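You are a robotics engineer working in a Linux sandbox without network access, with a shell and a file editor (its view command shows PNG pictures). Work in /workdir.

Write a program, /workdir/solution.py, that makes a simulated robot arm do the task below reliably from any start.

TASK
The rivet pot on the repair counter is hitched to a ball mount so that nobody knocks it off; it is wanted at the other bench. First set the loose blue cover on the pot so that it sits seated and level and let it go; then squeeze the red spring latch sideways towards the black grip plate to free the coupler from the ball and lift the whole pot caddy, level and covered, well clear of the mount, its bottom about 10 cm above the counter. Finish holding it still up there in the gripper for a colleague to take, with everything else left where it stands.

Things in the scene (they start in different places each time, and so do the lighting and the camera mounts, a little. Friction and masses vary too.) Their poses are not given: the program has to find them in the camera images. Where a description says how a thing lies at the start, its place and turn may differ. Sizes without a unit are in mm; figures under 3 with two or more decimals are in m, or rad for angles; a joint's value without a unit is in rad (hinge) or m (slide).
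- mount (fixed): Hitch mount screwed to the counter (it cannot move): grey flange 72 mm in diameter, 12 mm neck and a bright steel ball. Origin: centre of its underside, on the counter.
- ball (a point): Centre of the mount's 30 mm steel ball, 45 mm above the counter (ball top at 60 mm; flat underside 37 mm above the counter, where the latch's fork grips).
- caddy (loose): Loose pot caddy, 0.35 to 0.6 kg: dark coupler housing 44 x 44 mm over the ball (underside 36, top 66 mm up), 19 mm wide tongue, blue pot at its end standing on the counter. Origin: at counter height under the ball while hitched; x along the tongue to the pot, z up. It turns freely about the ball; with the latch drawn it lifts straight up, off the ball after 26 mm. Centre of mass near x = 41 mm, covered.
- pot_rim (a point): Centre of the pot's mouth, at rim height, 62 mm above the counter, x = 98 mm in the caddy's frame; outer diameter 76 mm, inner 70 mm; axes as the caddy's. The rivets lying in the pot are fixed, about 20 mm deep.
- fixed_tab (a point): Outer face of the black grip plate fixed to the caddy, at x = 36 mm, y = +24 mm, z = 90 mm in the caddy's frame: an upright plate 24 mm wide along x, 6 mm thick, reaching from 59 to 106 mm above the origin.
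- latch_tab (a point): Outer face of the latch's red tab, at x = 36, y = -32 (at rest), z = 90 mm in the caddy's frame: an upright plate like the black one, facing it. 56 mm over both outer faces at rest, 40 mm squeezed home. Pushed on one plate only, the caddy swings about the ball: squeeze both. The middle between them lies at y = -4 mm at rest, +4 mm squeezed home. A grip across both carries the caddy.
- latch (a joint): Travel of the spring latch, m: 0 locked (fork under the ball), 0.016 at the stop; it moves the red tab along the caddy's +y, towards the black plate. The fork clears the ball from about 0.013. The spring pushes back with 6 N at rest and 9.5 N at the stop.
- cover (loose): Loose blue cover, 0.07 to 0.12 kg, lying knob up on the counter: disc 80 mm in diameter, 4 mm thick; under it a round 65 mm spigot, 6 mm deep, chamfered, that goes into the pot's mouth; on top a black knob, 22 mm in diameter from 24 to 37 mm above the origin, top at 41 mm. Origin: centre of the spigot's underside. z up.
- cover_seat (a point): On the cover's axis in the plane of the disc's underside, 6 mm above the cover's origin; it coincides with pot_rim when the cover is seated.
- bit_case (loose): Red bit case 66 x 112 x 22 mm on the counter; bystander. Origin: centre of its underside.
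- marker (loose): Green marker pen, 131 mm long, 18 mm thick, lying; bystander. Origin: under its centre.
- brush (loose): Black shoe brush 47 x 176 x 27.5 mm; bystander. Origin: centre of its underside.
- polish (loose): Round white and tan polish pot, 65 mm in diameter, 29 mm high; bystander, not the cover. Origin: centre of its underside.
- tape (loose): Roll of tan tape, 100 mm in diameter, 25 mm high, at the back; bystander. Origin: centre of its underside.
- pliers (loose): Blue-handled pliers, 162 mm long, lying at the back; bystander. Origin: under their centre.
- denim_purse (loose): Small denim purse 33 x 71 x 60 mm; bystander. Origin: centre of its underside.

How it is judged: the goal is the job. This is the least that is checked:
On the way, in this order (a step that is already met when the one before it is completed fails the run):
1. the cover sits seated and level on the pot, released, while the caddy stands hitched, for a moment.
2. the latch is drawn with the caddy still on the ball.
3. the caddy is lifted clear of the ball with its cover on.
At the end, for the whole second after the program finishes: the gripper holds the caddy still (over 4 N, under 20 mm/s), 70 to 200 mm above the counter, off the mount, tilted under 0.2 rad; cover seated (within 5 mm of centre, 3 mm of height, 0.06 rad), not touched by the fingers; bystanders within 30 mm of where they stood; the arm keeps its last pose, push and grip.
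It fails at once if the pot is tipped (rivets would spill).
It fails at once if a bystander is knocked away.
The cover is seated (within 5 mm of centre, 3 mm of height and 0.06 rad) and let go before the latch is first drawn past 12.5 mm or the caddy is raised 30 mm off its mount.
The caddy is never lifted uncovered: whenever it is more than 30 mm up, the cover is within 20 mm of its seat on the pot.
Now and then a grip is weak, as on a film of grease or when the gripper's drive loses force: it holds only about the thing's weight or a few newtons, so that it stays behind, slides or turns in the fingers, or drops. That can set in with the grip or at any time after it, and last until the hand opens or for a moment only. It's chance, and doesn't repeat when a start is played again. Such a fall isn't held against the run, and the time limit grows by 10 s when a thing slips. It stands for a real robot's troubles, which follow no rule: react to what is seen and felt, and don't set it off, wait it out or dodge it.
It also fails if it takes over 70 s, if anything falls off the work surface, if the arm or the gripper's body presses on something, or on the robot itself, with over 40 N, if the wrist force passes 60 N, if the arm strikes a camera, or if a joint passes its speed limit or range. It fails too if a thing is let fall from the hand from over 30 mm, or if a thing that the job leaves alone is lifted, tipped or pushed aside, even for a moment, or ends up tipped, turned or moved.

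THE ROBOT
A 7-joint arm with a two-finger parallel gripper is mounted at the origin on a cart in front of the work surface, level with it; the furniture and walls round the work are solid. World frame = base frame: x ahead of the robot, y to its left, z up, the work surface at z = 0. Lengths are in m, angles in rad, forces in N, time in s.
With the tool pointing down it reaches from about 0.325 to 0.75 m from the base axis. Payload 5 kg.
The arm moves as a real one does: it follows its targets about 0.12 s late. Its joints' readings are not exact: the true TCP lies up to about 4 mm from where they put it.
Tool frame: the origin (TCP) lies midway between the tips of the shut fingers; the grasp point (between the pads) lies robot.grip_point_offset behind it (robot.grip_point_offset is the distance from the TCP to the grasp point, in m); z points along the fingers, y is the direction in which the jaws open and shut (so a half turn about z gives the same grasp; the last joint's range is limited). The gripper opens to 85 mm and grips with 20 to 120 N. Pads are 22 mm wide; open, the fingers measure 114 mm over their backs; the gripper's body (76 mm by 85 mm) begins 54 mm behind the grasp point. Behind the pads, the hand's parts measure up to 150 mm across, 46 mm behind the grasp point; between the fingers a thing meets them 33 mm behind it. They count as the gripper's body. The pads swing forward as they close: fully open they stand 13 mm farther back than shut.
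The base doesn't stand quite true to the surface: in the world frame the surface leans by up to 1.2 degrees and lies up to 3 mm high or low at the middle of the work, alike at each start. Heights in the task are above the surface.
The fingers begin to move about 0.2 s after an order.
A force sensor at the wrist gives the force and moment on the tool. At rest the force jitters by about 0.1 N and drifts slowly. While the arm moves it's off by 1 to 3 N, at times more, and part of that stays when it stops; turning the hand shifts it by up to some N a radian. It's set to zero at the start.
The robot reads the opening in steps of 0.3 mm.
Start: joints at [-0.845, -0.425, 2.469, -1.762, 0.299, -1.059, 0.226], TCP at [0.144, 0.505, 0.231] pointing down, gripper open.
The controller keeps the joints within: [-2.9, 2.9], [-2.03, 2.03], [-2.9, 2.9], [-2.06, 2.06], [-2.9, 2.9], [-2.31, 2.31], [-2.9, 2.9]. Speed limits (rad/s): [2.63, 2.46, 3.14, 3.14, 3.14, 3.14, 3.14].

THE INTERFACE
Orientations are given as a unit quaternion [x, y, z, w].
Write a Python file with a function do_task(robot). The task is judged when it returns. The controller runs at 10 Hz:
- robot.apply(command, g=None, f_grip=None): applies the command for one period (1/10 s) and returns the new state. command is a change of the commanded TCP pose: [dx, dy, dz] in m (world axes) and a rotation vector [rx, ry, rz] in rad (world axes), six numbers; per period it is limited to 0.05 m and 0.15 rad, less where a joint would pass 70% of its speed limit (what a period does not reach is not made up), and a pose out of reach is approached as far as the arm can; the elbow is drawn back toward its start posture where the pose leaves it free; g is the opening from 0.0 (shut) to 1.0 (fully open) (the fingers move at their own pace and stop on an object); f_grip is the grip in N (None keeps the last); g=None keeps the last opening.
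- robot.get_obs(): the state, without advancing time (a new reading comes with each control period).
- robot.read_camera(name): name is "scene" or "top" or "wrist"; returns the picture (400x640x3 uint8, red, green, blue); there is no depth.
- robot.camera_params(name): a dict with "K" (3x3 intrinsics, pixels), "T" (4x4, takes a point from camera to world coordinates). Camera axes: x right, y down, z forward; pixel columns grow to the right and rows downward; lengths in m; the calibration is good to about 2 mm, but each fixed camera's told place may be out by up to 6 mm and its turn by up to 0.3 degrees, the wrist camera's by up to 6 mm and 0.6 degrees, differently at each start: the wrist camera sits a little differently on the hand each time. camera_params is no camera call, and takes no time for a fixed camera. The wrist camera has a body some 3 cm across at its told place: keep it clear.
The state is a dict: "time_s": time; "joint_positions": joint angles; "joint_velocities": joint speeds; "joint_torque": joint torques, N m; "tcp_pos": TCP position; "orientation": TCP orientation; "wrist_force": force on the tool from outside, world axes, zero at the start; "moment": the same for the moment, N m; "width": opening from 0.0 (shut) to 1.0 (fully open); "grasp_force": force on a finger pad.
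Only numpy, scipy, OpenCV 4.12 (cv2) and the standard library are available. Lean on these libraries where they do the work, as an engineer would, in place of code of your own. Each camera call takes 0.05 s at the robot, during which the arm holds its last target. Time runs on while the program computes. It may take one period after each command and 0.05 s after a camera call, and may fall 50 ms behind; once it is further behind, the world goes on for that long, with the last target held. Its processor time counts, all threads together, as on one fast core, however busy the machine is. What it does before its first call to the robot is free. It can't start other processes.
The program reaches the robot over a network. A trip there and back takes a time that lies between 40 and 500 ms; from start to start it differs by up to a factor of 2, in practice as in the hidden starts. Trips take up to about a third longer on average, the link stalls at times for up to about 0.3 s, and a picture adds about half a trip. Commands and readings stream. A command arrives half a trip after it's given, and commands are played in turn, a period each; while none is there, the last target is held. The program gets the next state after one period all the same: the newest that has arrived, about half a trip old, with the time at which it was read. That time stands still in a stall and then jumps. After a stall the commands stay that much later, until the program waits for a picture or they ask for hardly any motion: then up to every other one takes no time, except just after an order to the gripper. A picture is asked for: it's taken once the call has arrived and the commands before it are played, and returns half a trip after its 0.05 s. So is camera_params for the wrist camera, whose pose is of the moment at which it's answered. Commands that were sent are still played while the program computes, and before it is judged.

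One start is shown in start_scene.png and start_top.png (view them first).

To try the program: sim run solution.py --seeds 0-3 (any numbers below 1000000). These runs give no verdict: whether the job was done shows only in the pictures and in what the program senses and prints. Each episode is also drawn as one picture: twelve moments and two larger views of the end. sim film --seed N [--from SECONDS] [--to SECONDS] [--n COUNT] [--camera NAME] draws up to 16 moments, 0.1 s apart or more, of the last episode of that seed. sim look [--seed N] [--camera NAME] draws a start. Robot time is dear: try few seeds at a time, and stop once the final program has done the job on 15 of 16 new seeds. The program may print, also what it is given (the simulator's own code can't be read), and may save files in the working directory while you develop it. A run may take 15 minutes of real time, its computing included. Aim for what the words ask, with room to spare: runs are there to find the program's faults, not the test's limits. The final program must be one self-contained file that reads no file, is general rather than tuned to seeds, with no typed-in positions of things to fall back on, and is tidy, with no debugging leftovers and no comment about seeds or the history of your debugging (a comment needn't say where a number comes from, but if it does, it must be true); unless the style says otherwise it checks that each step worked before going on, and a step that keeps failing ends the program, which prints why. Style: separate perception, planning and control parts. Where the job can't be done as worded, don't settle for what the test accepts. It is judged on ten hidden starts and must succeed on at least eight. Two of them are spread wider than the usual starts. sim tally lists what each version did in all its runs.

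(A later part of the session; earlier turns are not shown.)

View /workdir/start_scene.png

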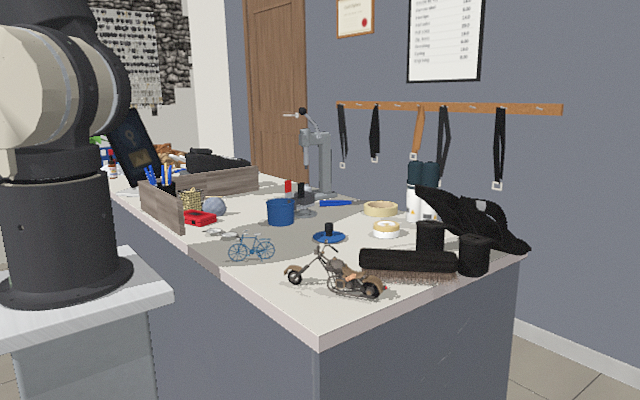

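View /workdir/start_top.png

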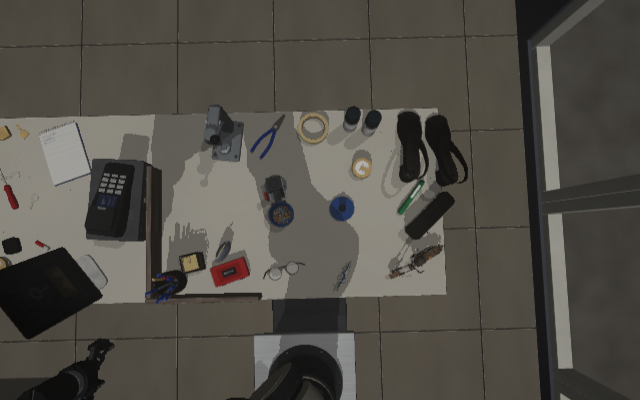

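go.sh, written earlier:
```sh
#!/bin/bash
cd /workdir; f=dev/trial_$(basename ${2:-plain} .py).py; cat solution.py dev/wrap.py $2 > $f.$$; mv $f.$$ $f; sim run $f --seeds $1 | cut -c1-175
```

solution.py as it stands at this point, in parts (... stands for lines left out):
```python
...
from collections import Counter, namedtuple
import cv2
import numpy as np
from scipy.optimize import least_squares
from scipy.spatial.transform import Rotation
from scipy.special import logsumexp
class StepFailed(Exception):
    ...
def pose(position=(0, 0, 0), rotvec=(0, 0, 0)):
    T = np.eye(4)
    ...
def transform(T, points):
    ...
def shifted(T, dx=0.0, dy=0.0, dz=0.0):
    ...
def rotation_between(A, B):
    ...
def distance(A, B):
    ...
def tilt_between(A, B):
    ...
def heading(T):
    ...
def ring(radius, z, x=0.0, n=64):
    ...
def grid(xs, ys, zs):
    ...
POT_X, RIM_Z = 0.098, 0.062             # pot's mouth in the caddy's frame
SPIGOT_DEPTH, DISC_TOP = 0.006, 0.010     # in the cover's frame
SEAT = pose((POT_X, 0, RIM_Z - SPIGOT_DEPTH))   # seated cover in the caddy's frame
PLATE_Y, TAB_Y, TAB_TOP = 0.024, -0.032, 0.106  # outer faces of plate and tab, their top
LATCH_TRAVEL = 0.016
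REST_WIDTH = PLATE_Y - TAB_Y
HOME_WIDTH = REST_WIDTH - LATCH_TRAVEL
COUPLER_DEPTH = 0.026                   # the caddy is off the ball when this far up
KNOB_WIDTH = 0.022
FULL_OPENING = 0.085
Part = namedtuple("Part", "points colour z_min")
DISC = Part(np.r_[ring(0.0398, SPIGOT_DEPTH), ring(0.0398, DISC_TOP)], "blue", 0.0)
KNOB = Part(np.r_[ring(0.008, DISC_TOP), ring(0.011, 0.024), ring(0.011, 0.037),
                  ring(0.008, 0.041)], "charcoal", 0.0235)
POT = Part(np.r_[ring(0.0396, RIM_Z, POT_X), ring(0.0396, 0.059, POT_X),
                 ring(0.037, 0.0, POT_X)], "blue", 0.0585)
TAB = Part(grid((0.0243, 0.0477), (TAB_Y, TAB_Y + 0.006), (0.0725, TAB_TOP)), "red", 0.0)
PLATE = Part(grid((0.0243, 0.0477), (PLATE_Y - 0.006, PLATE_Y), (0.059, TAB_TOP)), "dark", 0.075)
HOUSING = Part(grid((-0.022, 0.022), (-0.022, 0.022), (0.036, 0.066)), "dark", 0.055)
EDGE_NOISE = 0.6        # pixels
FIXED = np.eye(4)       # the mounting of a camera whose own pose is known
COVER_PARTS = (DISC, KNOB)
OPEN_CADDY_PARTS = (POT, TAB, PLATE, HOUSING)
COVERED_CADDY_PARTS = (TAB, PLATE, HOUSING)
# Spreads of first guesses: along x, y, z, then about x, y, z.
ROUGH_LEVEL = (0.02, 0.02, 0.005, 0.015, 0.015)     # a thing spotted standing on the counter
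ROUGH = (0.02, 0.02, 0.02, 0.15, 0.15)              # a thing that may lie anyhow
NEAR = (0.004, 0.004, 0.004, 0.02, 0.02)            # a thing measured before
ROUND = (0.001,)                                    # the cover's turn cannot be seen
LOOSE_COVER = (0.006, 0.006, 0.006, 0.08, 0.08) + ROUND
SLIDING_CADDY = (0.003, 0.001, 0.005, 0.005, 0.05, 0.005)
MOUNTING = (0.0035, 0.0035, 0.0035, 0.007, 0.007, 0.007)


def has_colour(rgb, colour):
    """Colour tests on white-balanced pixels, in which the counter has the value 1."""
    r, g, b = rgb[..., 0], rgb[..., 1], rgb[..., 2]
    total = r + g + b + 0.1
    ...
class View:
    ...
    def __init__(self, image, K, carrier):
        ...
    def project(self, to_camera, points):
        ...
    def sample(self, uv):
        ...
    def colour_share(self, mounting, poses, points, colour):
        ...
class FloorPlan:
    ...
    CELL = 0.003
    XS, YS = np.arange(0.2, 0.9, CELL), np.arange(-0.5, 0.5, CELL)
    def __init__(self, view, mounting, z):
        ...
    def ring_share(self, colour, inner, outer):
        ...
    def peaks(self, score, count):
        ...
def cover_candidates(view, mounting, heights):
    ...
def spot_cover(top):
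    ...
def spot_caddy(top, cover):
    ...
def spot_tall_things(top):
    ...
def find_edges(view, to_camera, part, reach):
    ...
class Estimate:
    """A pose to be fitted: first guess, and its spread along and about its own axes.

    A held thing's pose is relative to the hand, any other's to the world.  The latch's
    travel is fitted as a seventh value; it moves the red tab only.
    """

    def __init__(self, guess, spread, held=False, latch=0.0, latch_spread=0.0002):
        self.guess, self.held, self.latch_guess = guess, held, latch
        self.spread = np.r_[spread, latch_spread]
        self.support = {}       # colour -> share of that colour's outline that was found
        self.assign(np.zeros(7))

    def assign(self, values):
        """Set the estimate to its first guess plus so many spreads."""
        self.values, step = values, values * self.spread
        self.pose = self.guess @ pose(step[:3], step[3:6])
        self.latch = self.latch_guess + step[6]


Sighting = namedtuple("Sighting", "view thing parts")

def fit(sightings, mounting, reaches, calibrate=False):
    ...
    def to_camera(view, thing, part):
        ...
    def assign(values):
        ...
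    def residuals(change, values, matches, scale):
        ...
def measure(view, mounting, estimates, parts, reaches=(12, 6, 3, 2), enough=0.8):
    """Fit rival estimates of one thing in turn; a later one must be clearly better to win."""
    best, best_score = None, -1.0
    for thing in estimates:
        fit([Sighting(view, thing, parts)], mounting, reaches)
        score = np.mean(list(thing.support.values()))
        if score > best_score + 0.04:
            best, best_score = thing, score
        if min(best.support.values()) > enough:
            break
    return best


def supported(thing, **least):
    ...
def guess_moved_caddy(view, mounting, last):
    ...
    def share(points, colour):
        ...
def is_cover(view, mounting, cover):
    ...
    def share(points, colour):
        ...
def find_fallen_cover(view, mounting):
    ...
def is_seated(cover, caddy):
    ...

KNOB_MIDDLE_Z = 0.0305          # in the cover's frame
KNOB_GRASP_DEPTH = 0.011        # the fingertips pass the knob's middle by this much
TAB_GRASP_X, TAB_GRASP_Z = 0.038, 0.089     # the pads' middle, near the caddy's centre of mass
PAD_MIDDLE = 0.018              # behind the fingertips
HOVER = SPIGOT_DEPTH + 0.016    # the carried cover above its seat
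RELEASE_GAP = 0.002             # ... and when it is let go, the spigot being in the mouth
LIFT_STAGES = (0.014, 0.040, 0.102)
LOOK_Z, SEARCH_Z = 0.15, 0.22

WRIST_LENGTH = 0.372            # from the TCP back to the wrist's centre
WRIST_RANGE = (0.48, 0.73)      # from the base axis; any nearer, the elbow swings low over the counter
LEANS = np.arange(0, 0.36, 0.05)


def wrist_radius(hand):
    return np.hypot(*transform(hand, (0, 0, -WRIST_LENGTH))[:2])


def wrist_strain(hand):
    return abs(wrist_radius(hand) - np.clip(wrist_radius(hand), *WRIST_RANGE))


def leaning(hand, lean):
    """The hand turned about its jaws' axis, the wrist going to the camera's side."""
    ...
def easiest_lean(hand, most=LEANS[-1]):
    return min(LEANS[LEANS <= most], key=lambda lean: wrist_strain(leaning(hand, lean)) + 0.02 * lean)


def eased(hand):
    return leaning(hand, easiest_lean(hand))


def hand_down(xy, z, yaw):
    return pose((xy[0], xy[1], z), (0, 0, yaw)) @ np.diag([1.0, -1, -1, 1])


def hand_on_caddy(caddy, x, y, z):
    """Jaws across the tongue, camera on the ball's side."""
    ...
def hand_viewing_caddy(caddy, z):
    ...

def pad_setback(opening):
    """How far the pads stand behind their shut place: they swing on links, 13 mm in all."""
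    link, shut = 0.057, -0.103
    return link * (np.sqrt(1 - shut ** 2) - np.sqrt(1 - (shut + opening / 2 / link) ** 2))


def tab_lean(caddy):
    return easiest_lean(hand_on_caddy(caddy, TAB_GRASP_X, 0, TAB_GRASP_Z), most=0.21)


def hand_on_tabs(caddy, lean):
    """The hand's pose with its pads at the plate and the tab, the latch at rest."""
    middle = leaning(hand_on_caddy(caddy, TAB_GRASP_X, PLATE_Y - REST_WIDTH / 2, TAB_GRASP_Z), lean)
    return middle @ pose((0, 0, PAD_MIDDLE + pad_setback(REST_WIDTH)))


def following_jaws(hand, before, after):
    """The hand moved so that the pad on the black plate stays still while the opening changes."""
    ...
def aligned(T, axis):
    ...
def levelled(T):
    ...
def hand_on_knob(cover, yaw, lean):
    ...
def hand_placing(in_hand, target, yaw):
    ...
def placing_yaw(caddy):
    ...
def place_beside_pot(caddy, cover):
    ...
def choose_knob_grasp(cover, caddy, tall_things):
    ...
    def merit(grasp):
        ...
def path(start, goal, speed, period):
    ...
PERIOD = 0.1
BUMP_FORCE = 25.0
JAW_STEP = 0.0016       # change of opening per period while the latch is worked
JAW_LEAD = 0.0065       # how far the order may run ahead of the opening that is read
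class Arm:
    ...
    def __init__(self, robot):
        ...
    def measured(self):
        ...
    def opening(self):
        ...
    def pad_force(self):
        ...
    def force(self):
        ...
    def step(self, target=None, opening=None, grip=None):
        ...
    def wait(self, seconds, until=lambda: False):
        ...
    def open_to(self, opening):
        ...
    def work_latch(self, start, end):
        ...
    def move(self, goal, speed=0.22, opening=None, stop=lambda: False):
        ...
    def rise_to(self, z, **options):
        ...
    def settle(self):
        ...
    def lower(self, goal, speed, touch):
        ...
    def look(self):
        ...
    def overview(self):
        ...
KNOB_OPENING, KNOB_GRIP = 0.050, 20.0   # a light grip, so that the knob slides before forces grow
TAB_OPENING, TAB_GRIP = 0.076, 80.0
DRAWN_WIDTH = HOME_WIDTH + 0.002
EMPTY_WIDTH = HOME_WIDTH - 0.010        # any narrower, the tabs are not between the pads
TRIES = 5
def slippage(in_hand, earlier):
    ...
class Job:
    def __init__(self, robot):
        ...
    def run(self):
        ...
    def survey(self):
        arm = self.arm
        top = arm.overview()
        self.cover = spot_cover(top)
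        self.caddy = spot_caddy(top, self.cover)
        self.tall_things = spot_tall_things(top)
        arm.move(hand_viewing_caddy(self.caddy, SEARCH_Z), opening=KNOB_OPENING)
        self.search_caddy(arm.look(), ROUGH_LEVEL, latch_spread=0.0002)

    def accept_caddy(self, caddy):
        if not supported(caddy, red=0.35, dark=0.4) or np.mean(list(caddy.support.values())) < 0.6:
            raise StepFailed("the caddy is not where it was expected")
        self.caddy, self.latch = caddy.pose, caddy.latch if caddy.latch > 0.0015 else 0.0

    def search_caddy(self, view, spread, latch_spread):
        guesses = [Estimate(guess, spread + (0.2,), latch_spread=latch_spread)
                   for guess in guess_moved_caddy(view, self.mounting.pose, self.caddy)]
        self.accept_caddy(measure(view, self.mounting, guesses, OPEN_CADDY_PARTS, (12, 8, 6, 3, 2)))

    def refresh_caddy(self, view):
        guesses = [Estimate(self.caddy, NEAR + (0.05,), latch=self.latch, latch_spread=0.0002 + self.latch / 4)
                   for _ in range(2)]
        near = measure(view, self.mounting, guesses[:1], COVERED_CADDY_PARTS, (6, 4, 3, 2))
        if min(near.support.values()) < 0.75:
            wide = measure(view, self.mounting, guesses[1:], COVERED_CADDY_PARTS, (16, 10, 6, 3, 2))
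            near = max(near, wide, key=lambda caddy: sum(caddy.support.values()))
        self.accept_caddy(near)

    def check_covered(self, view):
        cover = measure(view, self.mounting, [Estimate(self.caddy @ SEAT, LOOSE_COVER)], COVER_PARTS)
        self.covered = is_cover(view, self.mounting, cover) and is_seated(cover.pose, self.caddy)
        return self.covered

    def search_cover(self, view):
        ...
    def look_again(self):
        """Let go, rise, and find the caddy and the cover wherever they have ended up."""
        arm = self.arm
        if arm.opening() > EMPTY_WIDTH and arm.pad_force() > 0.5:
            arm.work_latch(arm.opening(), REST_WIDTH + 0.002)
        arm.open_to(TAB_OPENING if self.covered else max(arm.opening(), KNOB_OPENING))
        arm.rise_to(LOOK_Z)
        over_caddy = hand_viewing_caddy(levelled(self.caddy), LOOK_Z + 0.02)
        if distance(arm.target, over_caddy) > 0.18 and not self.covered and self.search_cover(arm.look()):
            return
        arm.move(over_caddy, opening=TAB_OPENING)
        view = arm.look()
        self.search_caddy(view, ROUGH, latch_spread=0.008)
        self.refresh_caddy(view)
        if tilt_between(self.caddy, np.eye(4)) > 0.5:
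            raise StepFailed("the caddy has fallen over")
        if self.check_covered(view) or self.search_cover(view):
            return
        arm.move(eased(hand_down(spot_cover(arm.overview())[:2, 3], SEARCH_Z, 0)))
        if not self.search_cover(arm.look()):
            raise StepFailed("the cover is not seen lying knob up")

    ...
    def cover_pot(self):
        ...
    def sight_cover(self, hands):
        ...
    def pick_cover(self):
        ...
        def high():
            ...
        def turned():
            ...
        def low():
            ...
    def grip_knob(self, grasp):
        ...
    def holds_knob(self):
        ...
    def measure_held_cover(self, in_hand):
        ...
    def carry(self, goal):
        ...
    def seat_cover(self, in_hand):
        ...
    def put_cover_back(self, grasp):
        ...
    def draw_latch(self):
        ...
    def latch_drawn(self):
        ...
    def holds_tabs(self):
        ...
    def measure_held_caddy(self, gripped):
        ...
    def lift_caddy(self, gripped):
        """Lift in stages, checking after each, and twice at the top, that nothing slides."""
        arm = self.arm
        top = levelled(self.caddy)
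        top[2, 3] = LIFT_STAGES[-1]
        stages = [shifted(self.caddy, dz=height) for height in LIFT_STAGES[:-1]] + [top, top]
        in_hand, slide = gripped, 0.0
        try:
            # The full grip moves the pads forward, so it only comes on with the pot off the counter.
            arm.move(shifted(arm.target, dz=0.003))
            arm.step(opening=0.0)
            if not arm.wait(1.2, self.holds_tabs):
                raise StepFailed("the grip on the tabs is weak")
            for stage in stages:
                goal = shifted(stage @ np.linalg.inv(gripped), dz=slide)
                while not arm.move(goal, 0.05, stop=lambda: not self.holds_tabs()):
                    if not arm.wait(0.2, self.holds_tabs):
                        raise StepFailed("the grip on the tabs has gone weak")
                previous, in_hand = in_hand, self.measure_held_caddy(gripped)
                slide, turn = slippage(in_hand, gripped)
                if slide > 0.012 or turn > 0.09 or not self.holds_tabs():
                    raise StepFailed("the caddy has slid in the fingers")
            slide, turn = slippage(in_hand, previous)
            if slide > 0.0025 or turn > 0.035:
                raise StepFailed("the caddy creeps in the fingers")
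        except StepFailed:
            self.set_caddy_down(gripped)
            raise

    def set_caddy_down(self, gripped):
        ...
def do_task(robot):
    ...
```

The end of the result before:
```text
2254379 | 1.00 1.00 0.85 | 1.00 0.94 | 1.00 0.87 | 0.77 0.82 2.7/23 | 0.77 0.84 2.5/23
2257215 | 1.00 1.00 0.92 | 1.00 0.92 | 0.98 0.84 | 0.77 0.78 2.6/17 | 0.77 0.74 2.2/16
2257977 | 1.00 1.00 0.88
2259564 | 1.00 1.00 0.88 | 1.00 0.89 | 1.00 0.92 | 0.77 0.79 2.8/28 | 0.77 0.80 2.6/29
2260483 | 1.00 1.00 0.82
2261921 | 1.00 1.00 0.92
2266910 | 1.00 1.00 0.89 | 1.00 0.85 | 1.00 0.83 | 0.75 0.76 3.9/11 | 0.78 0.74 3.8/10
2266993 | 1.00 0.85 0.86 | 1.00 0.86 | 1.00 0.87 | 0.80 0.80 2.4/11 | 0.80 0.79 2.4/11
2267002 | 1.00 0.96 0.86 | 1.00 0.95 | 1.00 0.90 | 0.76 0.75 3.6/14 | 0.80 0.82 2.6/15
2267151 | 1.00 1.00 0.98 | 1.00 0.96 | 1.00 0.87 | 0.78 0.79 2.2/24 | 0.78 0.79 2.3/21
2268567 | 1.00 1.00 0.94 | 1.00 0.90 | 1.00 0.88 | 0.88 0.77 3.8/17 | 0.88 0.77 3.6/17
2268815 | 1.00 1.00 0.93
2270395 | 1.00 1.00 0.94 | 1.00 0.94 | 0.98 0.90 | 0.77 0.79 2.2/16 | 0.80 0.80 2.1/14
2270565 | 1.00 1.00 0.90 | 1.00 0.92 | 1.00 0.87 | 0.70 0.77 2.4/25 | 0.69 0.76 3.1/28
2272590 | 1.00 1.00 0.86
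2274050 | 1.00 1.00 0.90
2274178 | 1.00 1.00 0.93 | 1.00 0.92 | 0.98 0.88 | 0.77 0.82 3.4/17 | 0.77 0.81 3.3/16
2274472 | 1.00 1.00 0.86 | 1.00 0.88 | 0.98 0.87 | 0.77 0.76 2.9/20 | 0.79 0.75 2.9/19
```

```bash
cd /workdir; python3 - <<'E'
exec(open('dev/ed.py').read())
between('def wrist_strain','def hand_down','''def wrist_strain(hand, limits=WRIST_RANGE):
    return abs(wrist_radius(hand) - np.clip(wrist_radius(hand), *limits))


def leaning(hand, lean):
    """The hand turned about its jaws' axis, the wrist going to the camera's side."""
    return hand @ pose(rotvec=(0, -lean, 0))


def easiest_lean(hand, leans=LEANS, limits=WRIST_RANGE):
    return min(leans, key=lambda lean: wrist_strain(leaning(hand, lean), limits) + 0.02 * abs(lean))


def eased(hand):
    return leaning(hand, easiest_lean(hand))


''')
between('def tab_lean','def hand_on_tabs','''def tab_lean(caddy):
    """Far out the hand leans back, which keeps its camera away from the tall things at the rear."""
    upright = hand_on_caddy(caddy, TAB_GRASP_X, 0, TAB_GRASP_Z)
    return easiest_lean(upright, np.arange(-0.25, 0.21, 0.05), (WRIST_RANGE[0], 0.56))


''')
rep('''        top = levelled(self.caddy)
        top[2, 3] = LIFT_STAGES[-1]
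        stages = [shifted(self.caddy, dz=height) for height in LIFT_STAGES[:-1]] + [top, top]
''','''        top = shifted(levelled(self.caddy), dz=LIFT_HEIGHT)
        stages = [shifted(self.caddy, dz=height) for height in CHECK_HEIGHTS] + [top, top]
''')
rep("LIFT_STAGES = (0.014, 0.040, 0.102)\n","CHECK_HEIGHTS, LIFT_HEIGHT = (0.014, 0.040), 0.100\n")
between('    def refresh_caddy','    def check_covered','''    def refresh_caddy(self, view):
        fits = []
        for reaches in ((6, 4, 3, 2), (16, 10, 6, 3, 2)):
            guess = Estimate(self.caddy, NEAR + (0.05,), latch=self.latch, latch_spread=LATCH_KNOWN + self.latch / 4)
            fits.append(measure(view, self.mounting, [guess], COVERED_CADDY_PARTS, reaches))
            if min(guess.support.values()) > 0.75:
                break
        self.accept_caddy(max(fits, key=Estimate.score))

''')
rep("latch_spread=0.0002):","latch_spread=LATCH_KNOWN):");rep("latch_spread=0.0002)","latch_spread=LATCH_KNOWN)");rep("latch_spread=0.008)","latch_spread=LATCH_UNKNOWN)")
rep("MOUNTING = (0.0035","LATCH_KNOWN, LATCH_UNKNOWN = 0.0002, 0.008\nMOUNTING = (0.0035")
rep('''        self.latch = self.latch_guess + step[6]
''','''        self.latch = self.latch_guess + step[6]

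    def score(self):
        return np.mean(list(self.support.values()))
''')
between('    best, best_score = None','        if min(best','''    best = None
    for thing in estimates:
        fit([Sighting(view, thing, parts)], mounting, reaches)
        if best is None or thing.score() > best.score() + 0.04:
            best = thing
''')
rep("np.mean(list(caddy.support.values())) < 0.6","caddy.score() < 0.6")
rep('''        self.caddy, self.latch = caddy.pose, caddy.latch if caddy.latch > 0.0015 else 0.0
''','''        self.caddy = caddy.pose
        self.latch = caddy.latch if caddy.latch > 0.0015 else 0.0   # it can rest against the ball's side
''')
save()
E
cat solution.py; dev/go.sh 25 | grep -v "measure_held_cover\|knob \[" & dev/go.sh 75 | grep -v "measure_held_cover\|knob \["; wait
```

```text
"""Cover the rivet pot, draw the spring latch and lift the pot caddy off its ball mount.

Perception finds the cover and the caddy roughly by colour, then fits their known
outlines to wrist pictures, correcting the wrist camera's mounting in the same fit.
Planning turns object poses into hand poses.  Control streams the motions and watches
force and grip.  The job strings these together and checks every step.

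Poses are 4x4 matrices; lengths are in m, angles in rad, forces in N, times in s.
"""
from collections import Counter, namedtuple

import cv2
import numpy as np
from scipy.optimize import least_squares
from scipy.spatial.transform import Rotation
from scipy.special import logsumexp


class StepFailed(Exception):
    """A step did not have the effect it should have had."""


# ======================================================================= geometry

def pose(position=(0, 0, 0), rotvec=(0, 0, 0)):
    T = np.eye(4)
    T[:3, :3] = cv2.Rodrigues(np.array(rotvec, float))[0]
    T[:3, 3] = position
    return T


def transform(T, points):
    return np.asarray(points) @ T[:3, :3].T + T[:3, 3]


def shifted(T, dx=0.0, dy=0.0, dz=0.0):
    """T moved along the world axes."""
    return pose((dx, dy, dz)) @ T


def rotation_between(A, B):
    """World rotation vector that turns A into B."""
    return Rotation.from_matrix(B[:3, :3] @ A[:3, :3].T).as_rotvec()


def distance(A, B):
    return np.linalg.norm(A[:3, 3] - B[:3, 3])


def tilt_between(A, B):
    return np.arccos(np.clip(A[:3, 2] @ B[:3, 2], -1, 1))


def heading(T):
    return np.arctan2(T[1, 0], T[0, 0])


def ring(radius, z, x=0.0, n=64):
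    a = np.linspace(0, 2 * np.pi, n, endpoint=False)
    return np.c_[x + radius * np.cos(a), radius * np.sin(a), np.full(n, z)]


def grid(xs, ys, zs):
    return np.array([(x, y, z) for x in xs for y in ys for z in zs], float)


POT_X, RIM_Z = 0.098, 0.062             # pot's mouth in the caddy's frame
SPIGOT_DEPTH, DISC_TOP = 0.006, 0.010     # in the cover's frame
SEAT = pose((POT_X, 0, RIM_Z - SPIGOT_DEPTH))   # seated cover in the caddy's frame
PLATE_Y, TAB_Y, TAB_TOP = 0.024, -0.032, 0.106  # outer faces of plate and tab, their top
LATCH_TRAVEL = 0.016
REST_WIDTH = PLATE_Y - TAB_Y
HOME_WIDTH = REST_WIDTH - LATCH_TRAVEL
COUPLER_DEPTH = 0.026                   # the caddy is off the ball when this far up
KNOB_WIDTH = 0.022
FULL_OPENING = 0.085


# ===================================================================== perception

# A convex piece of a thing: its vertices, its colour, and the height in the thing's
# frame below which its outline is not to be trusted.
Part = namedtuple("Part", "points colour z_min")

DISC = Part(np.r_[ring(0.0398, SPIGOT_DEPTH), ring(0.0398, DISC_TOP)], "blue", 0.0)
KNOB = Part(np.r_[ring(0.008, DISC_TOP), ring(0.011, 0.024), ring(0.011, 0.037),
                  ring(0.008, 0.041)], "charcoal", 0.0235)
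POT = Part(np.r_[ring(0.0396, RIM_Z, POT_X), ring(0.0396, 0.059, POT_X),
                 ring(0.037, 0.0, POT_X)], "blue", 0.0585)
TAB = Part(grid((0.0243, 0.0477), (TAB_Y, TAB_Y + 0.006), (0.0725, TAB_TOP)), "red", 0.0)
PLATE = Part(grid((0.0243, 0.0477), (PLATE_Y - 0.006, PLATE_Y), (0.059, TAB_TOP)), "dark", 0.075)
HOUSING = Part(grid((-0.022, 0.022), (-0.022, 0.022), (0.036, 0.066)), "dark", 0.055)

EDGE_NOISE = 0.6        # pixels
FIXED = np.eye(4)       # the mounting of a camera whose own pose is known
COVER_PARTS = (DISC, KNOB)
OPEN_CADDY_PARTS = (POT, TAB, PLATE, HOUSING)
COVERED_CADDY_PARTS = (TAB, PLATE, HOUSING)

# Spreads of first guesses: along x, y, z, then about x, y, z.
ROUGH_LEVEL = (0.02, 0.02, 0.005, 0.015, 0.015)     # a thing spotted standing on the counter
ROUGH = (0.02, 0.02, 0.02, 0.15, 0.15)              # a thing that may lie anyhow
NEAR = (0.004, 0.004, 0.004, 0.02, 0.02)            # a thing measured before
ROUND = (0.001,)                                    # the cover's turn cannot be seen
LOOSE_COVER = (0.006, 0.006, 0.006, 0.08, 0.08) + ROUND
SLIDING_CADDY = (0.003, 0.001, 0.005, 0.005, 0.05, 0.005)
LATCH_KNOWN, LATCH_UNKNOWN = 0.0002, 0.008
MOUNTING = (0.0035, 0.0035, 0.0035, 0.007, 0.007, 0.007)


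def has_colour(rgb, colour):
    """Colour tests on white-balanced pixels, in which the counter has the value 1."""
    r, g, b = rgb[..., 0], rgb[..., 1], rgb[..., 2]
    total = r + g + b + 0.1
    blue = b - r > 0.17 * total
    if colour == "blue":
        return blue
    if colour == "red":
        return r - np.maximum(g, b) > 0.035 + 0.045 * total
    if colour == "dark":
        return total < 2.1
    return (total < {"black": 0.9, "charcoal": 1.6}[colour]) & ~blue


class View:
    """A picture, freed of haze and white-balanced on the counter, and the pose of its camera's carrier."""

    def __init__(self, image, K, carrier):
        self.K, self.carrier = np.array(K), np.array(carrier)
        haze = np.percentile(cv2.resize(image, None, fx=0.25, fy=0.25, interpolation=cv2.INTER_AREA), 1, axis=(0, 1))
        image = np.maximum(image - 0.8 * haze, 0).astype(np.float32)
        pixels = image[80:300:4, 160:480:4].reshape(-1, 3)
        level = pixels.sum(1)
        low, high = np.percentile(level, (65, 90))
        self.rgb = image / np.median(pixels[(level >= low) & (level <= high)], 0)

    def project(self, to_camera, points):
        q = transform(to_camera, points) @ self.K.T
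        return q[..., :2] / np.maximum(q[..., 2:], 1e-3)

    def sample(self, uv):
        uv = uv.astype(np.float32)
        return cv2.remap(self.rgb, uv[..., 0], uv[..., 1], cv2.INTER_LINEAR, borderValue=(1, 1, 1))

    def colour_share(self, mounting, poses, points, colour):
        """For each pose, the share of the points that are seen in the colour."""
        world = np.einsum("nij,pj->npi", poses[:, :3, :3], points) + poses[:, None, :3, 3]
        uv = self.project(np.linalg.inv(self.carrier @ mounting), world)
        return has_colour(self.sample(uv), colour).mean(1)


class FloorPlan:
    """A view redrawn as a map of the level plane at height z, within the arm's reach."""
    CELL = 0.003
    XS, YS = np.arange(0.2, 0.9, CELL), np.arange(-0.5, 0.5, CELL)

    def __init__(self, view, mounting, z):
        x, y = np.meshgrid(self.XS, self.YS, indexing="ij")
        self.points = np.dstack([x, y, np.full_like(x, z)])
        self.rgb = view.sample(view.project(np.linalg.inv(view.carrier @ mounting), self.points))

    def ring_share(self, colour, inner, outer):
        k = np.arange(-int(outer / self.CELL), int(outer / self.CELL) + 1) * self.CELL
        r = np.hypot(*np.meshgrid(k, k))
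        kernel = ((r >= inner) & (r <= outer)).astype(np.float32)
        return cv2.filter2D(has_colour(self.rgb, colour).astype(np.float32), -1, kernel / kernel.sum())

    def peaks(self, score, count):
        """The best (score, point) pairs, at least 50 mm apart."""
        score = score.copy()
        for _ in range(count):
            index = np.unravel_index(score.argmax(), score.shape)
            yield score[index], self.points[index]
            score[np.linalg.norm(self.points - self.points[index], axis=2) < 0.05] = -1


def cover_candidates(view, mounting, heights):
    """Rough poses of filled blue discs with a black middle, the most cover-like first."""
    found = []
    for z in heights:
        plan = FloorPlan(view, mounting, z)
        score = (plan.ring_share("blue", 0.014, 0.038) - 0.7 * plan.ring_share("blue", 0.043, 0.052)
                 + 0.3 * plan.ring_share("charcoal", 0, 0.010))
        found += plan.peaks(score, 2)
    found.sort(key=lambda f: -f[0])
    return [pose(centre - (0, 0, DISC_TOP)) for score, centre in found if score > 0.5]


def spot_cover(top):
    candidates = cover_candidates(top, FIXED, (DISC_TOP,))
    if not candidates:
        raise StepFailed("the cover is not in sight")
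    return candidates[0]


def spot_caddy(top, cover):
    """Rough pose of the open caddy: a blue ring with a small red tab and a dark housing."""
    plan = FloorPlan(top, FIXED, RIM_Z)
    score = plan.ring_share("blue", 0.031, 0.039) - plan.ring_share("blue", 0.046, 0.054)
    score[np.linalg.norm(plan.points[..., :2] - cover[:2, 3], axis=2) < 0.05] = -1
    turns = np.array([pose(rotvec=(0, 0, a)) @ pose((-POT_X, 0, -RIM_Z))
                      for a in np.arange(-np.pi, np.pi, 0.03)])
    tab = grid((0.028, 0.036, 0.044), (-0.031, -0.029, -0.027), (0.09, 0.104))
    body = np.r_[grid((-0.016, 0, 0.016), (-0.016, 0, 0.016), (0.066,)),
                 grid((0.03, 0.04, 0.05), (0, 0.02), (0.066,))]
    found = []
    for ring_score, centre in plan.peaks(score, 3):
        poses = pose(centre) @ turns
        total = (2 * ring_score + top.colour_share(FIXED, poses, tab, "red")
                 + top.colour_share(FIXED, poses, body, "dark")
                 - 2 * top.colour_share(FIXED, poses, body, "red"))
        found.append((total.max(), poses[total.argmax()]))
    score, caddy = max(found, key=lambda f: f[0])
    if score < 1.8:
        raise StepFailed("the caddy is not in sight")
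    return caddy


def spot_tall_things(top):
    """Places (x, y) of black things, taken to stand as high as the hand's body will be."""
    plan = FloorPlan(top, FIXED, 0.11)
    return plan.points[has_colour(plan.rgb, "black")][:, :2]


def find_edges(view, to_camera, part, reach):
    """Search across the part's expected outline, up to `reach` pixels, for its real edge.

    Returns outline points (thing's frame), edge pixels, outward normals, share found.
    """
    uv = view.project(to_camera, part.points)
    hull = cv2.convexHull(uv.astype(np.float32), returnPoints=False)[:, 0]
    hull = np.r_[hull, hull[0]]
    sides = np.diff(uv[hull], axis=0)
    lengths = np.linalg.norm(sides, axis=1) + 1e-9
    ends = np.r_[0, np.cumsum(lengths)]
    along = np.linspace(0, ends[-1], int(np.clip(ends[-1] / 3, 12, 120)), endpoint=False)
    side = np.searchsorted(ends, along, "right") - 1
    points = np.column_stack([np.interp(along, ends, c) for c in part.points[hull].T])
    normals = (sides[side] / lengths[side, None])[:, ::-1] * (1, -1)
    expected = view.project(to_camera, points)

    offsets = np.arange(-reach - 2, reach + 2.1, 0.5)
    middles = offsets[:-1] + 0.25
    rgb = view.sample(expected[:, None] + normals[:, None] * offsets[:, None])
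    inside = has_colour(rgb, part.colour)
    if part.colour in ("dark", "charcoal"):
        level = np.log(rgb.max(2) + 0.1)
        rise = np.roll(level, -2, 1)[:, :-1] - np.roll(level, 1, 1)[:, :-1]
        steepest = (rise >= np.roll(rise, 1, 1)) & (rise >= np.roll(rise, -1, 1))
        edge = steepest & (rise > 0.2) & np.roll(inside, 3, 1)[:, :-1]
    else:
        edge = inside[:, :-1] & ~inside[:, 1:]
    cost = np.where(edge & (np.abs(middles) < reach), np.abs(middles), np.inf)
    window = np.clip(cost.argmin(1), 3, len(middles) - 4)[:, None] + np.arange(-3, 4)
    contrast = np.take_along_axis((np.diff(rgb, axis=1) ** 2).sum(2), window, 1) + 1e-9
    edges = expected + normals * np.average(middles[window], 1, contrast)[:, None]

    size = np.array(view.rgb.shape[1::-1])
    usable = (points[:, 2] >= part.z_min) & np.all(np.abs(expected - size / 2) < size / 2 - reach - 4, axis=1)
    found = usable & np.isfinite(cost.min(1))
    return points[found], edges[found], normals[found], found.sum() / max(usable.sum(), 1)


class Estimate:
    """A pose to be fitted: first guess, and its spread along and about its own axes.

    A held thing's pose is relative to the hand, any other's to the world.  The latch's
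    travel is fitted as a seventh value; it moves the red tab only.
    """

    def __init__(self, guess, spread, held=False, latch=0.0, latch_spread=LATCH_KNOWN):
        self.guess, self.held, self.latch_guess = guess, held, latch
        self.spread = np.r_[spread, latch_spread]
        self.support = {}       # colour -> share of that colour's outline that was found
        self.assign(np.zeros(7))

    def assign(self, values):
        """Set the estimate to its first guess plus so many spreads."""
        self.values, step = values, values * self.spread
        self.pose = self.guess @ pose(step[:3], step[3:6])
        self.latch = self.latch_guess + step[6]

    def score(self):
        return np.mean(list(self.support.values()))


Sighting = namedtuple("Sighting", "view thing parts")


def fit(sightings, mounting, reaches, calibrate=False):
    """Move the sighted things, and if asked the camera's mounting, onto the edges seen."""
    free = list(dict.fromkeys(s.thing for s in sightings)) + [mounting] * calibrate
    outlines = [(s.view, s.thing, part) for s in sightings for part in s.parts]

    def to_camera(view, thing, part):
        T = np.linalg.inv(mounting.pose if thing.held else view.carrier @ mounting.pose) @ thing.pose
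        return T @ pose((0, thing.latch, 0)) if part is TAB else T

    def assign(values):
        for estimate, own in zip(free, values.reshape(-1, 7)):
            estimate.assign(own)

    def residuals(change, values, matches, scale):
        assign(values + change)
        gaps = np.concatenate([((outline[0].project(to_camera(*outline), points) - edges) * normals).sum(1)
                               for outline, (points, edges, normals, _) in matches])
        return np.r_[scale * np.arcsinh(gaps / scale) / EDGE_NOISE, values + change]

    for reach in reaches:
        # Dark edges abound, so they only count once the coloured parts are in place.
        matches = [((view, thing, part), find_edges(view, to_camera(view, thing, part), part, reach))
                   for view, thing, part in outlines if part.colour != "dark" or reach <= 6]
        values = np.concatenate([estimate.values for estimate in free])
        result = least_squares(residuals, np.zeros_like(values), args=(values, matches, max(reach / 6, 0.4)),
                               max_nfev=7, ftol=1e-3)
        assign(values + result.x)

    shares = {}
    for view, thing, part in outlines:
        share = find_edges(view, to_camera(view, thing, part), part, 1.5)[3]
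        shares.setdefault((thing, part.colour), []).append(share)
    for (thing, colour), found in shares.items():
        thing.support[colour] = np.mean(found)


def measure(view, mounting, estimates, parts, reaches=(12, 6, 3, 2), enough=0.8):
    """Fit rival estimates of one thing in turn; a later one must be clearly better to win."""
    best = None
    for thing in estimates:
        fit([Sighting(view, thing, parts)], mounting, reaches)
        if best is None or thing.score() > best.score() + 0.04:
            best = thing
        if min(best.support.values()) > enough:
            break
    return best


def supported(thing, **least):
    """Whether enough of each colour's outline was found to believe the fit."""
    return all(thing.support[colour] >= share for colour, share in least.items())


def guess_moved_caddy(view, mounting, last):
    """Likely poses of a caddy that has swung, slid, or landed with its coupler on the ball."""
< truncated lines 345-750 >
...  def look_again(self):
        """Let go, rise, and find the caddy and the cover wherever they have ended up."""
        arm = self.arm
        if arm.opening() > EMPTY_WIDTH and arm.pad_force() > 0.5:
            arm.work_latch(arm.opening(), REST_WIDTH + 0.002)
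        arm.open_to(TAB_OPENING if self.covered else max(arm.opening(), KNOB_OPENING))
        arm.rise_to(LOOK_Z)
        over_caddy = hand_viewing_caddy(levelled(self.caddy), LOOK_Z + 0.02)
        if distance(arm.target, over_caddy) > 0.18 and not self.covered and self.search_cover(arm.look()):
            return
        arm.move(over_caddy, opening=TAB_OPENING)
        view = arm.look()
        self.search_caddy(view, ROUGH, latch_spread=LATCH_UNKNOWN)
        self.refresh_caddy(view)
        if tilt_between(self.caddy, np.eye(4)) > 0.5:
            raise StepFailed("the caddy has fallen over")
        if self.check_covered(view) or self.search_cover(view):
            return
        arm.move(eased(hand_down(spot_cover(arm.overview())[:2, 3], SEARCH_Z, 0)))
        if not self.search_cover(arm.look()):
            raise StepFailed("the cover is not seen lying knob up")

    # ---------------------------------------------------------------- the cover

    def cover_pot(self):
        arm = self.arm
        grasp, in_hand = self.pick_cover()
        try:
            self.seat_cover(in_hand)
        except StepFailed:
            if self.holds_knob():
                self.put_cover_back(grasp)
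            raise
        arm.open_to(KNOB_OPENING)
        arm.move(hand_viewing_caddy(self.caddy, 0.135), opening=TAB_OPENING)
        view = arm.look()
        self.refresh_caddy(view)
        if not self.check_covered(view):
            raise StepFailed("the cover does not sit level on the pot")

    def sight_cover(self, hands):
        """Measure the cover from several poses of the hand; the first time, calibrate the camera too."""
        cover = Estimate(self.cover, (ROUGH if self.calibrated else ROUGH_LEVEL) + ROUND)
        sightings = []
        for hand in hands:
            self.arm.move(hand(), opening=KNOB_OPENING)
            sightings.append(Sighting(self.arm.look(), cover, COVER_PARTS))
            fit(sightings[-1:], self.mounting, (24, 12, 6) if not self.calibrated else (8, 6))
            fit(sightings, self.mounting, (5, 2), calibrate=not self.calibrated)
            if not supported(cover, blue=0.35, charcoal=0.4):
                raise StepFailed("the cover is not seen lying knob up")
            if tilt_between(cover.pose, np.eye(4)) > 0.6:
                raise StepFailed("the cover stands too steep to be gripped")
            self.cover = cover.pose
        self.calibrated = True

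    def pick_cover(self):
        """Take the cover by its knob; returns the grasp and the cover's pose in the hand."""
        arm = self.arm
        yaw, lean = choose_knob_grasp(self.cover, self.caddy, self.tall_things)

        def high():
            return leaning(hand_down(self.cover[:2, 3], LOOK_Z, yaw), lean)

        def turned():
            return high() @ pose(rotvec=(0, 0, -1.3 if yaw < 0.5 else 1.3))

        def low():
            return shifted(hand_on_knob(self.cover, yaw, lean), dz=0.04)

        self.sight_cover([high, low] if self.calibrated else [turned, high, low])
        for _ in range(TRIES):
            grasp = hand_on_knob(self.cover, yaw, lean)
            try:
                return grasp, self.grip_knob(grasp)
            except StepFailed as failure:
                print(f"Taking the cover again: {failure}.")
            if self.holds_knob():
                self.put_cover_back(grasp)
            arm.open_to(KNOB_OPENING)
            self.sight_cover([low])
        raise StepFailed("the knob cannot be held")

    def grip_knob(self, grasp):
        """Close on the knob and check the grip just off the ground."""
        arm = self.arm
        arm.move(grasp, 0.05)
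        for opening in (0.032, 0.027, 0.024, 0.022, 0.020, 0.0):
            arm.step(opening=opening, grip=KNOB_GRIP)
        if not arm.wait(1.2, lambda: self.holds_knob() and arm.pad_force() > KNOB_GRIP / 2):
            raise StepFailed("the grip on the knob is weak")
        arm.move(shifted(grasp, dz=0.016))
        expected = np.linalg.inv(grasp) @ self.cover
        in_hand = self.measure_held_cover(expected)
        if slippage(in_hand, expected)[0] > 0.006 or arm.pad_force() < KNOB_GRIP / 2:
            raise StepFailed("the knob slides in the fingers")
        return in_hand

    def holds_knob(self):
        return abs(self.arm.opening() - KNOB_WIDTH) < 0.006

    def measure_held_cover(self, in_hand):
        guesses = [Estimate(in_hand @ pose((0, 0, -slide)), LOOSE_COVER, held=True) for slide in (0, 0.012)]
        cover = measure(self.arm.look(), self.mounting, guesses, (DISC,), enough=0.7)
        if not (self.holds_knob() and supported(cover, blue=0.35)):
            raise StepFailed("the cover is not seen in the fingers")
        return cover.pose

    def carry(self, goal):
        if not self.arm.move(goal, stop=lambda: not self.holds_knob()):
            raise StepFailed("the cover has left the fingers")

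    def seat_cover(self, in_hand):
        """Carry the cover over the pot and lower it until the spigot is in the mouth."""
        arm = self.arm
        yaw = placing_yaw(self.caddy)
        beside = place_beside_pot(self.caddy, self.cover)
        for _ in range(3):
            pause = hand_placing(in_hand, beside, yaw)
            arm.rise_to(max(pause[2, 3], arm.target[2, 3] + 0.012), stop=lambda: not self.holds_knob())
            self.carry(pause)
            in_hand = self.measure_held_cover(in_hand)
            off_centre = transform(in_hand, (0, 0, KNOB_MIDDLE_Z))[1]
            if abs(off_centre) < 0.003:     # the knob is midway between the pads, so this is camera error
                self.mounting = Estimate(shifted(self.mounting.pose, dy=-off_centre), MOUNTING)
                in_hand = shifted(in_hand, dy=-off_centre)
            self.carry(hand_placing(in_hand, self.caddy @ SEAT @ pose((0, 0, HOVER)), yaw))
            self.refresh_caddy(arm.look())
            seated = hand_placing(in_hand, self.caddy @ SEAT, yaw)
            self.carry(shifted(seated, dz=SPIGOT_DEPTH + 0.006))
            arm.settle()
            entered = arm.lower(shifted(seated, dz=RELEASE_GAP), 0.007, 3.0)
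            if entered or arm.target[2, 3] < seated[2, 3] + SPIGOT_DEPTH / 2:
                return
        raise StepFailed("the spigot does not enter the pot")

    def put_cover_back(self, grasp):
        arm = self.arm
        if distance(arm.target, grasp) > 0.03:
            arm.rise_to(TAB_TOP + KNOB_MIDDLE_Z)
            arm.move(shifted(grasp, dz=arm.target[2, 3] - grasp[2, 3]))
            arm.move(shifted(grasp, dz=0.02))
        arm.lower(grasp, 0.015, 4.0)

    # ---------------------------------------------------------------- the caddy

    def draw_latch(self):
        """Squeeze the tab home; returns the caddy's pose in the hand."""
        arm = self.arm
        lean = tab_lean(self.caddy)
        arm.move(shifted(hand_on_tabs(self.caddy, lean), dz=0.055), opening=TAB_OPENING)
        # The hand has to rise as the pads swing forward, so it comes to the start from below.
        arm.move(shifted(hand_on_tabs(self.caddy, lean), dz=-0.002), 0.04)
        self.refresh_caddy(arm.look())
        arm.step(opening=REST_WIDTH + 0.007, grip=TAB_GRIP)
        arm.move(hand_on_tabs(self.caddy, lean))
        if not (arm.work_latch(REST_WIDTH + 0.007, HOME_WIDTH) and arm.wait(1.0, self.latch_drawn)):
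            raise StepFailed("the latch does not go home")
        return np.linalg.inv(arm.target) @ self.caddy

    def latch_drawn(self):
        return EMPTY_WIDTH < self.arm.opening() < DRAWN_WIDTH

    def holds_tabs(self):
        return self.latch_drawn() and self.arm.pad_force() > TAB_GRIP / 4

    def measure_held_caddy(self, gripped):
        """The caddy's pose in the hand, allowing that it has slid down or turned between the pads."""
        view = self.arm.look()
        latch = np.clip(REST_WIDTH - self.arm.opening(), 0, LATCH_TRAVEL)
        pads = np.array((TAB_GRASP_X, 0, TAB_GRASP_Z))
        guesses = [Estimate(gripped @ pose(pads - (0, 0, slide), (0, turn, 0)) @ pose(-pads),
                            SLIDING_CADDY, held=True, latch=latch)
                   for turn in (0, 0.08, -0.08, 0.16, -0.16) for slide in np.arange(0, 0.03, 0.005)]
        caddy = measure(view, self.mounting, guesses, COVERED_CADDY_PARTS, (4, 3, 2), enough=0.6)
        if self.arm.opening() < EMPTY_WIDTH or not supported(caddy, red=0.25, dark=0.35):
            raise StepFailed("the caddy is not seen in the fingers")
        return caddy.pose

    def lift_caddy(self, gripped):
        """Lift in stages, checking after each, and twice at the top, that nothing slides."""
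        arm = self.arm
        top = shifted(levelled(self.caddy), dz=LIFT_HEIGHT)
        stages = [shifted(self.caddy, dz=height) for height in CHECK_HEIGHTS] + [top, top]
        in_hand, slide = gripped, 0.0
        try:
            # The full grip moves the pads forward, so it only comes on with the pot off the counter.
            arm.move(shifted(arm.target, dz=0.003))
            arm.step(opening=0.0)
            if not arm.wait(1.2, self.holds_tabs):
                raise StepFailed("the grip on the tabs is weak")
            for stage in stages:
                goal = shifted(stage @ np.linalg.inv(gripped), dz=slide)
                while not arm.move(goal, 0.05, stop=lambda: not self.holds_tabs()):
                    if not arm.wait(0.2, self.holds_tabs):
                        raise StepFailed("the grip on the tabs has gone weak")
                previous, in_hand = in_hand, self.measure_held_caddy(gripped)
                slide, turn = slippage(in_hand, gripped)
                if slide > 0.012 or turn > 0.09 or not self.holds_tabs():
                    raise StepFailed("the caddy has slid in the fingers")
            slide, turn = slippage(in_hand, previous)
            if slide > 0.0025 or turn > 0.035:
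                raise StepFailed("the caddy creeps in the fingers")
        except StepFailed:
            self.set_caddy_down(gripped)
            raise

    def set_caddy_down(self, gripped):
        """Take the caddy back the way it came, in a grip light enough to yield when it lands."""
        arm = self.arm
        down = self.caddy @ np.linalg.inv(gripped)
        if arm.opening() < EMPTY_WIDTH:
            return
        arm.step(opening=HOME_WIDTH)
        if arm.target[2, 3] > down[2, 3] + COUPLER_DEPTH:
            arm.move(shifted(down, dz=COUPLER_DEPTH))
        arm.wait(0.4)
        if not self.latch_drawn():
            # The latch has sprung back and bars the ball.  A fresh grip draws it again,
            # while the pads stay close enough to keep the caddy from rolling off.
            arm.open_to(REST_WIDTH + 0.006)
            arm.step(opening=HOME_WIDTH)
            arm.wait(1.5, self.latch_drawn)
        if self.latch_drawn() and arm.pad_force() > 0.5:
            arm.lower(down, 0.015, 28.0)


def do_task(robot):
    Job(robot).run()
seed 75: ran (36.98 s, 0.26 s of it while the program computed)
  peaks (forces smoothed over 0.04 s; joint_speed as a share of its limit): {'wrist_N': 10.1, 'joint_speed': 0.44}
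  printed:
      3.5 w50.0 g0 search_caddy d [ 2.94  0.82 -3.92] mm [ 6.32 -2.14  0.16] mrad p [706.48 115.74  -3.92] {'blue': 1.0, 'red': 1.0, 'dark': 0.96}
     18.7 w20.7 g20 refresh_caddy d [-5.59  3.36 -3.14] mm [ 17.9   33.33 -15.67] mrad p [710.89 110.94  -7.04] {'red': 0.96, 'dark': 0.41}
     18.7 w20.7 g20 refresh_caddy d [-3.14  2.73 -0.13] mm [-5.91 -9.13 -2.22] mrad p [708.73 112.23  -4.04] {'red': 0.98, 'dark': 0.95}
     21.6 w20.7 g20 lower True [-0.    0.04  0.2 ] [0.18 0.28 0.07]
     23.8 w76.1 g0 refresh_caddy d [-0.84 -0.31  0.4 ] mm [ 3.05 13.06 -0.71] mrad p [709.62 112.3   -3.65] {'red': 1.0, 'dark': 0.98}
     23.8 w76.1 g0 check_covered d [-0.18  0.47  1.4 ] mm [2.65 1.15 0.01] mrad p [615.6  139.66  53.58] {'blue': 0.92, 'charcoal': 0.91}
     26.9 w76.1 g0 refresh_caddy d [ 0.25 -0.38 -0.02] mm [-4.77 -3.21  1.98] mrad p [709.49 112.73  -3.68] {'red': 1.0, 'dark': 0.9}
     31.6 w36.3 g83 measure_held_caddy d [-0.48  0.72 -1.79] mm [12.2   4.66 -9.93] mrad p [14.83 -3.28 78.01] {'red': 0.79, 'dark': 0.79}
     33.0 w36.3 g83 measure_held_caddy d [-0.59  0.79 -1.67] mm [ 13.01   6.84 -11.19] mrad p [14.96 -3.21 77.92] {'red': 0.77, 'dark': 0.84}
     34.7 w36.3 g83 measure_held_caddy d [-0.25  0.74 -1.74] mm [ 12.84   1.53 -10.37] mrad p [14.62 -3.26 77.91] {'red': 0.79, 'dark': 0.87}
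     35.6 w36.3 g83 measure_held_caddy d [ 0.04  0.71 -1.69] mm [11.75 -3.24 -9.57] mrad p [14.34 -3.29 77.79] {'red': 0.79, 'dark': 0.78}
    Done: the covered caddy is held above its mount.
    data/run_2276186.pkl q [-2.67 -0.93  2.41 -1.76  0.23 -1.26 -0.96] [-0.85 -0.43  2.82 -1.25  0.57 -0.58  0.73] cpu 1.693823644
seed 75 drawn, picture: /workdir/pics/film_24_75.png
1 run
seed 25: ran (37.83 s, 0.27 s of it while the program computed)
  peaks (forces smoothed over 0.04 s; joint_speed as a share of its limit): {'wrist_N': 12.47, 'joint_speed': 0.39}
  printed:
      3.2 w50.0 g0 search_caddy d [ 1.12  0.77 -0.44] mm [ -6.83   1.26 -17.89] mrad p [639.75 201.48  -0.44] {'blue': 1.0, 'red': 1.0, 'dark': 0.92}
     19.8 w20.7 g20 refresh_caddy d [-2.48  7.55 -2.2 ] mm [40.92  4.42 -2.53] mrad p [644.03 194.81  -2.69] {'red': 0.85, 'dark': 0.56}
     19.8 w20.7 g20 refresh_caddy d [-1.19  5.45 -1.87] mm [  3.61 -16.15   1.27] mrad p [642.27 196.52  -2.34] {'red': 1.0, 'dark': 0.92}
     22.7 w20.7 g20 lower True [0.05 0.08 0.55] [-0.08 -0.24  0.  ]
     24.8 w76.1 g0 refresh_caddy d [-0.19 -0.09  0.42] mm [ 2.07  5.97 -2.35] mrad p [642.43 196.65  -1.93] {'red': 1.0, 'dark': 0.91}
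     24.8 w76.1 g0 check_covered d [-0.52  0.58  1.13] mm [4.01 4.64 0.  ] mrad p [548.67 171.93  56.07] {'blue': 0.91, 'charcoal': 0.96}
     27.9 w76.1 g0 refresh_caddy d [ 0.26 -0.38 -0.29] mm [-4.61 -0.35  0.19] mrad p [642.08 196.96  -2.22] {'red': 1.0, 'dark': 0.9}
     32.3 w36.3 g83 measure_held_caddy d [-0.8   0.19 -2.2 ] mm [11.55  9.22 -9.16] mrad p [15.04 -3.81 78.49] {'red': 0.75, 'dark': 0.77}
     33.8 w36.3 g83 measure_held_caddy d [-1.32  0.3  -2.05] mm [12.64 16.21 -9.9 ] mrad p [15.57 -3.7  78.47] {'red': 0.75, 'dark': 0.82}
     35.4 w36.3 g83 measure_held_caddy d [-1.11  0.24 -1.94] mm [11.55 12.73 -8.65] mrad p [15.4  -3.76 78.31] {'red': 0.75, 'dark': 0.81}
     36.5 w36.3 g83 measure_held_caddy d [-1.08  0.32 -1.82] mm [12.5  12.41 -8.81] mrad p [15.4  -3.68 78.19] {'red': 0.75, 'dark': 0.83}
    Done: the covered caddy is held above its mount.
    data/run_2276286.pkl q [-2.79 -0.93  2.33 -2.06  0.15 -1.14 -1.84] [-0.85 -0.35  2.87 -1.5   0.8  -0.44  0.23] cpu 1.750821093
seed 25 drawn, picture: /workdir/pics/film_25_25.png
1 run
```

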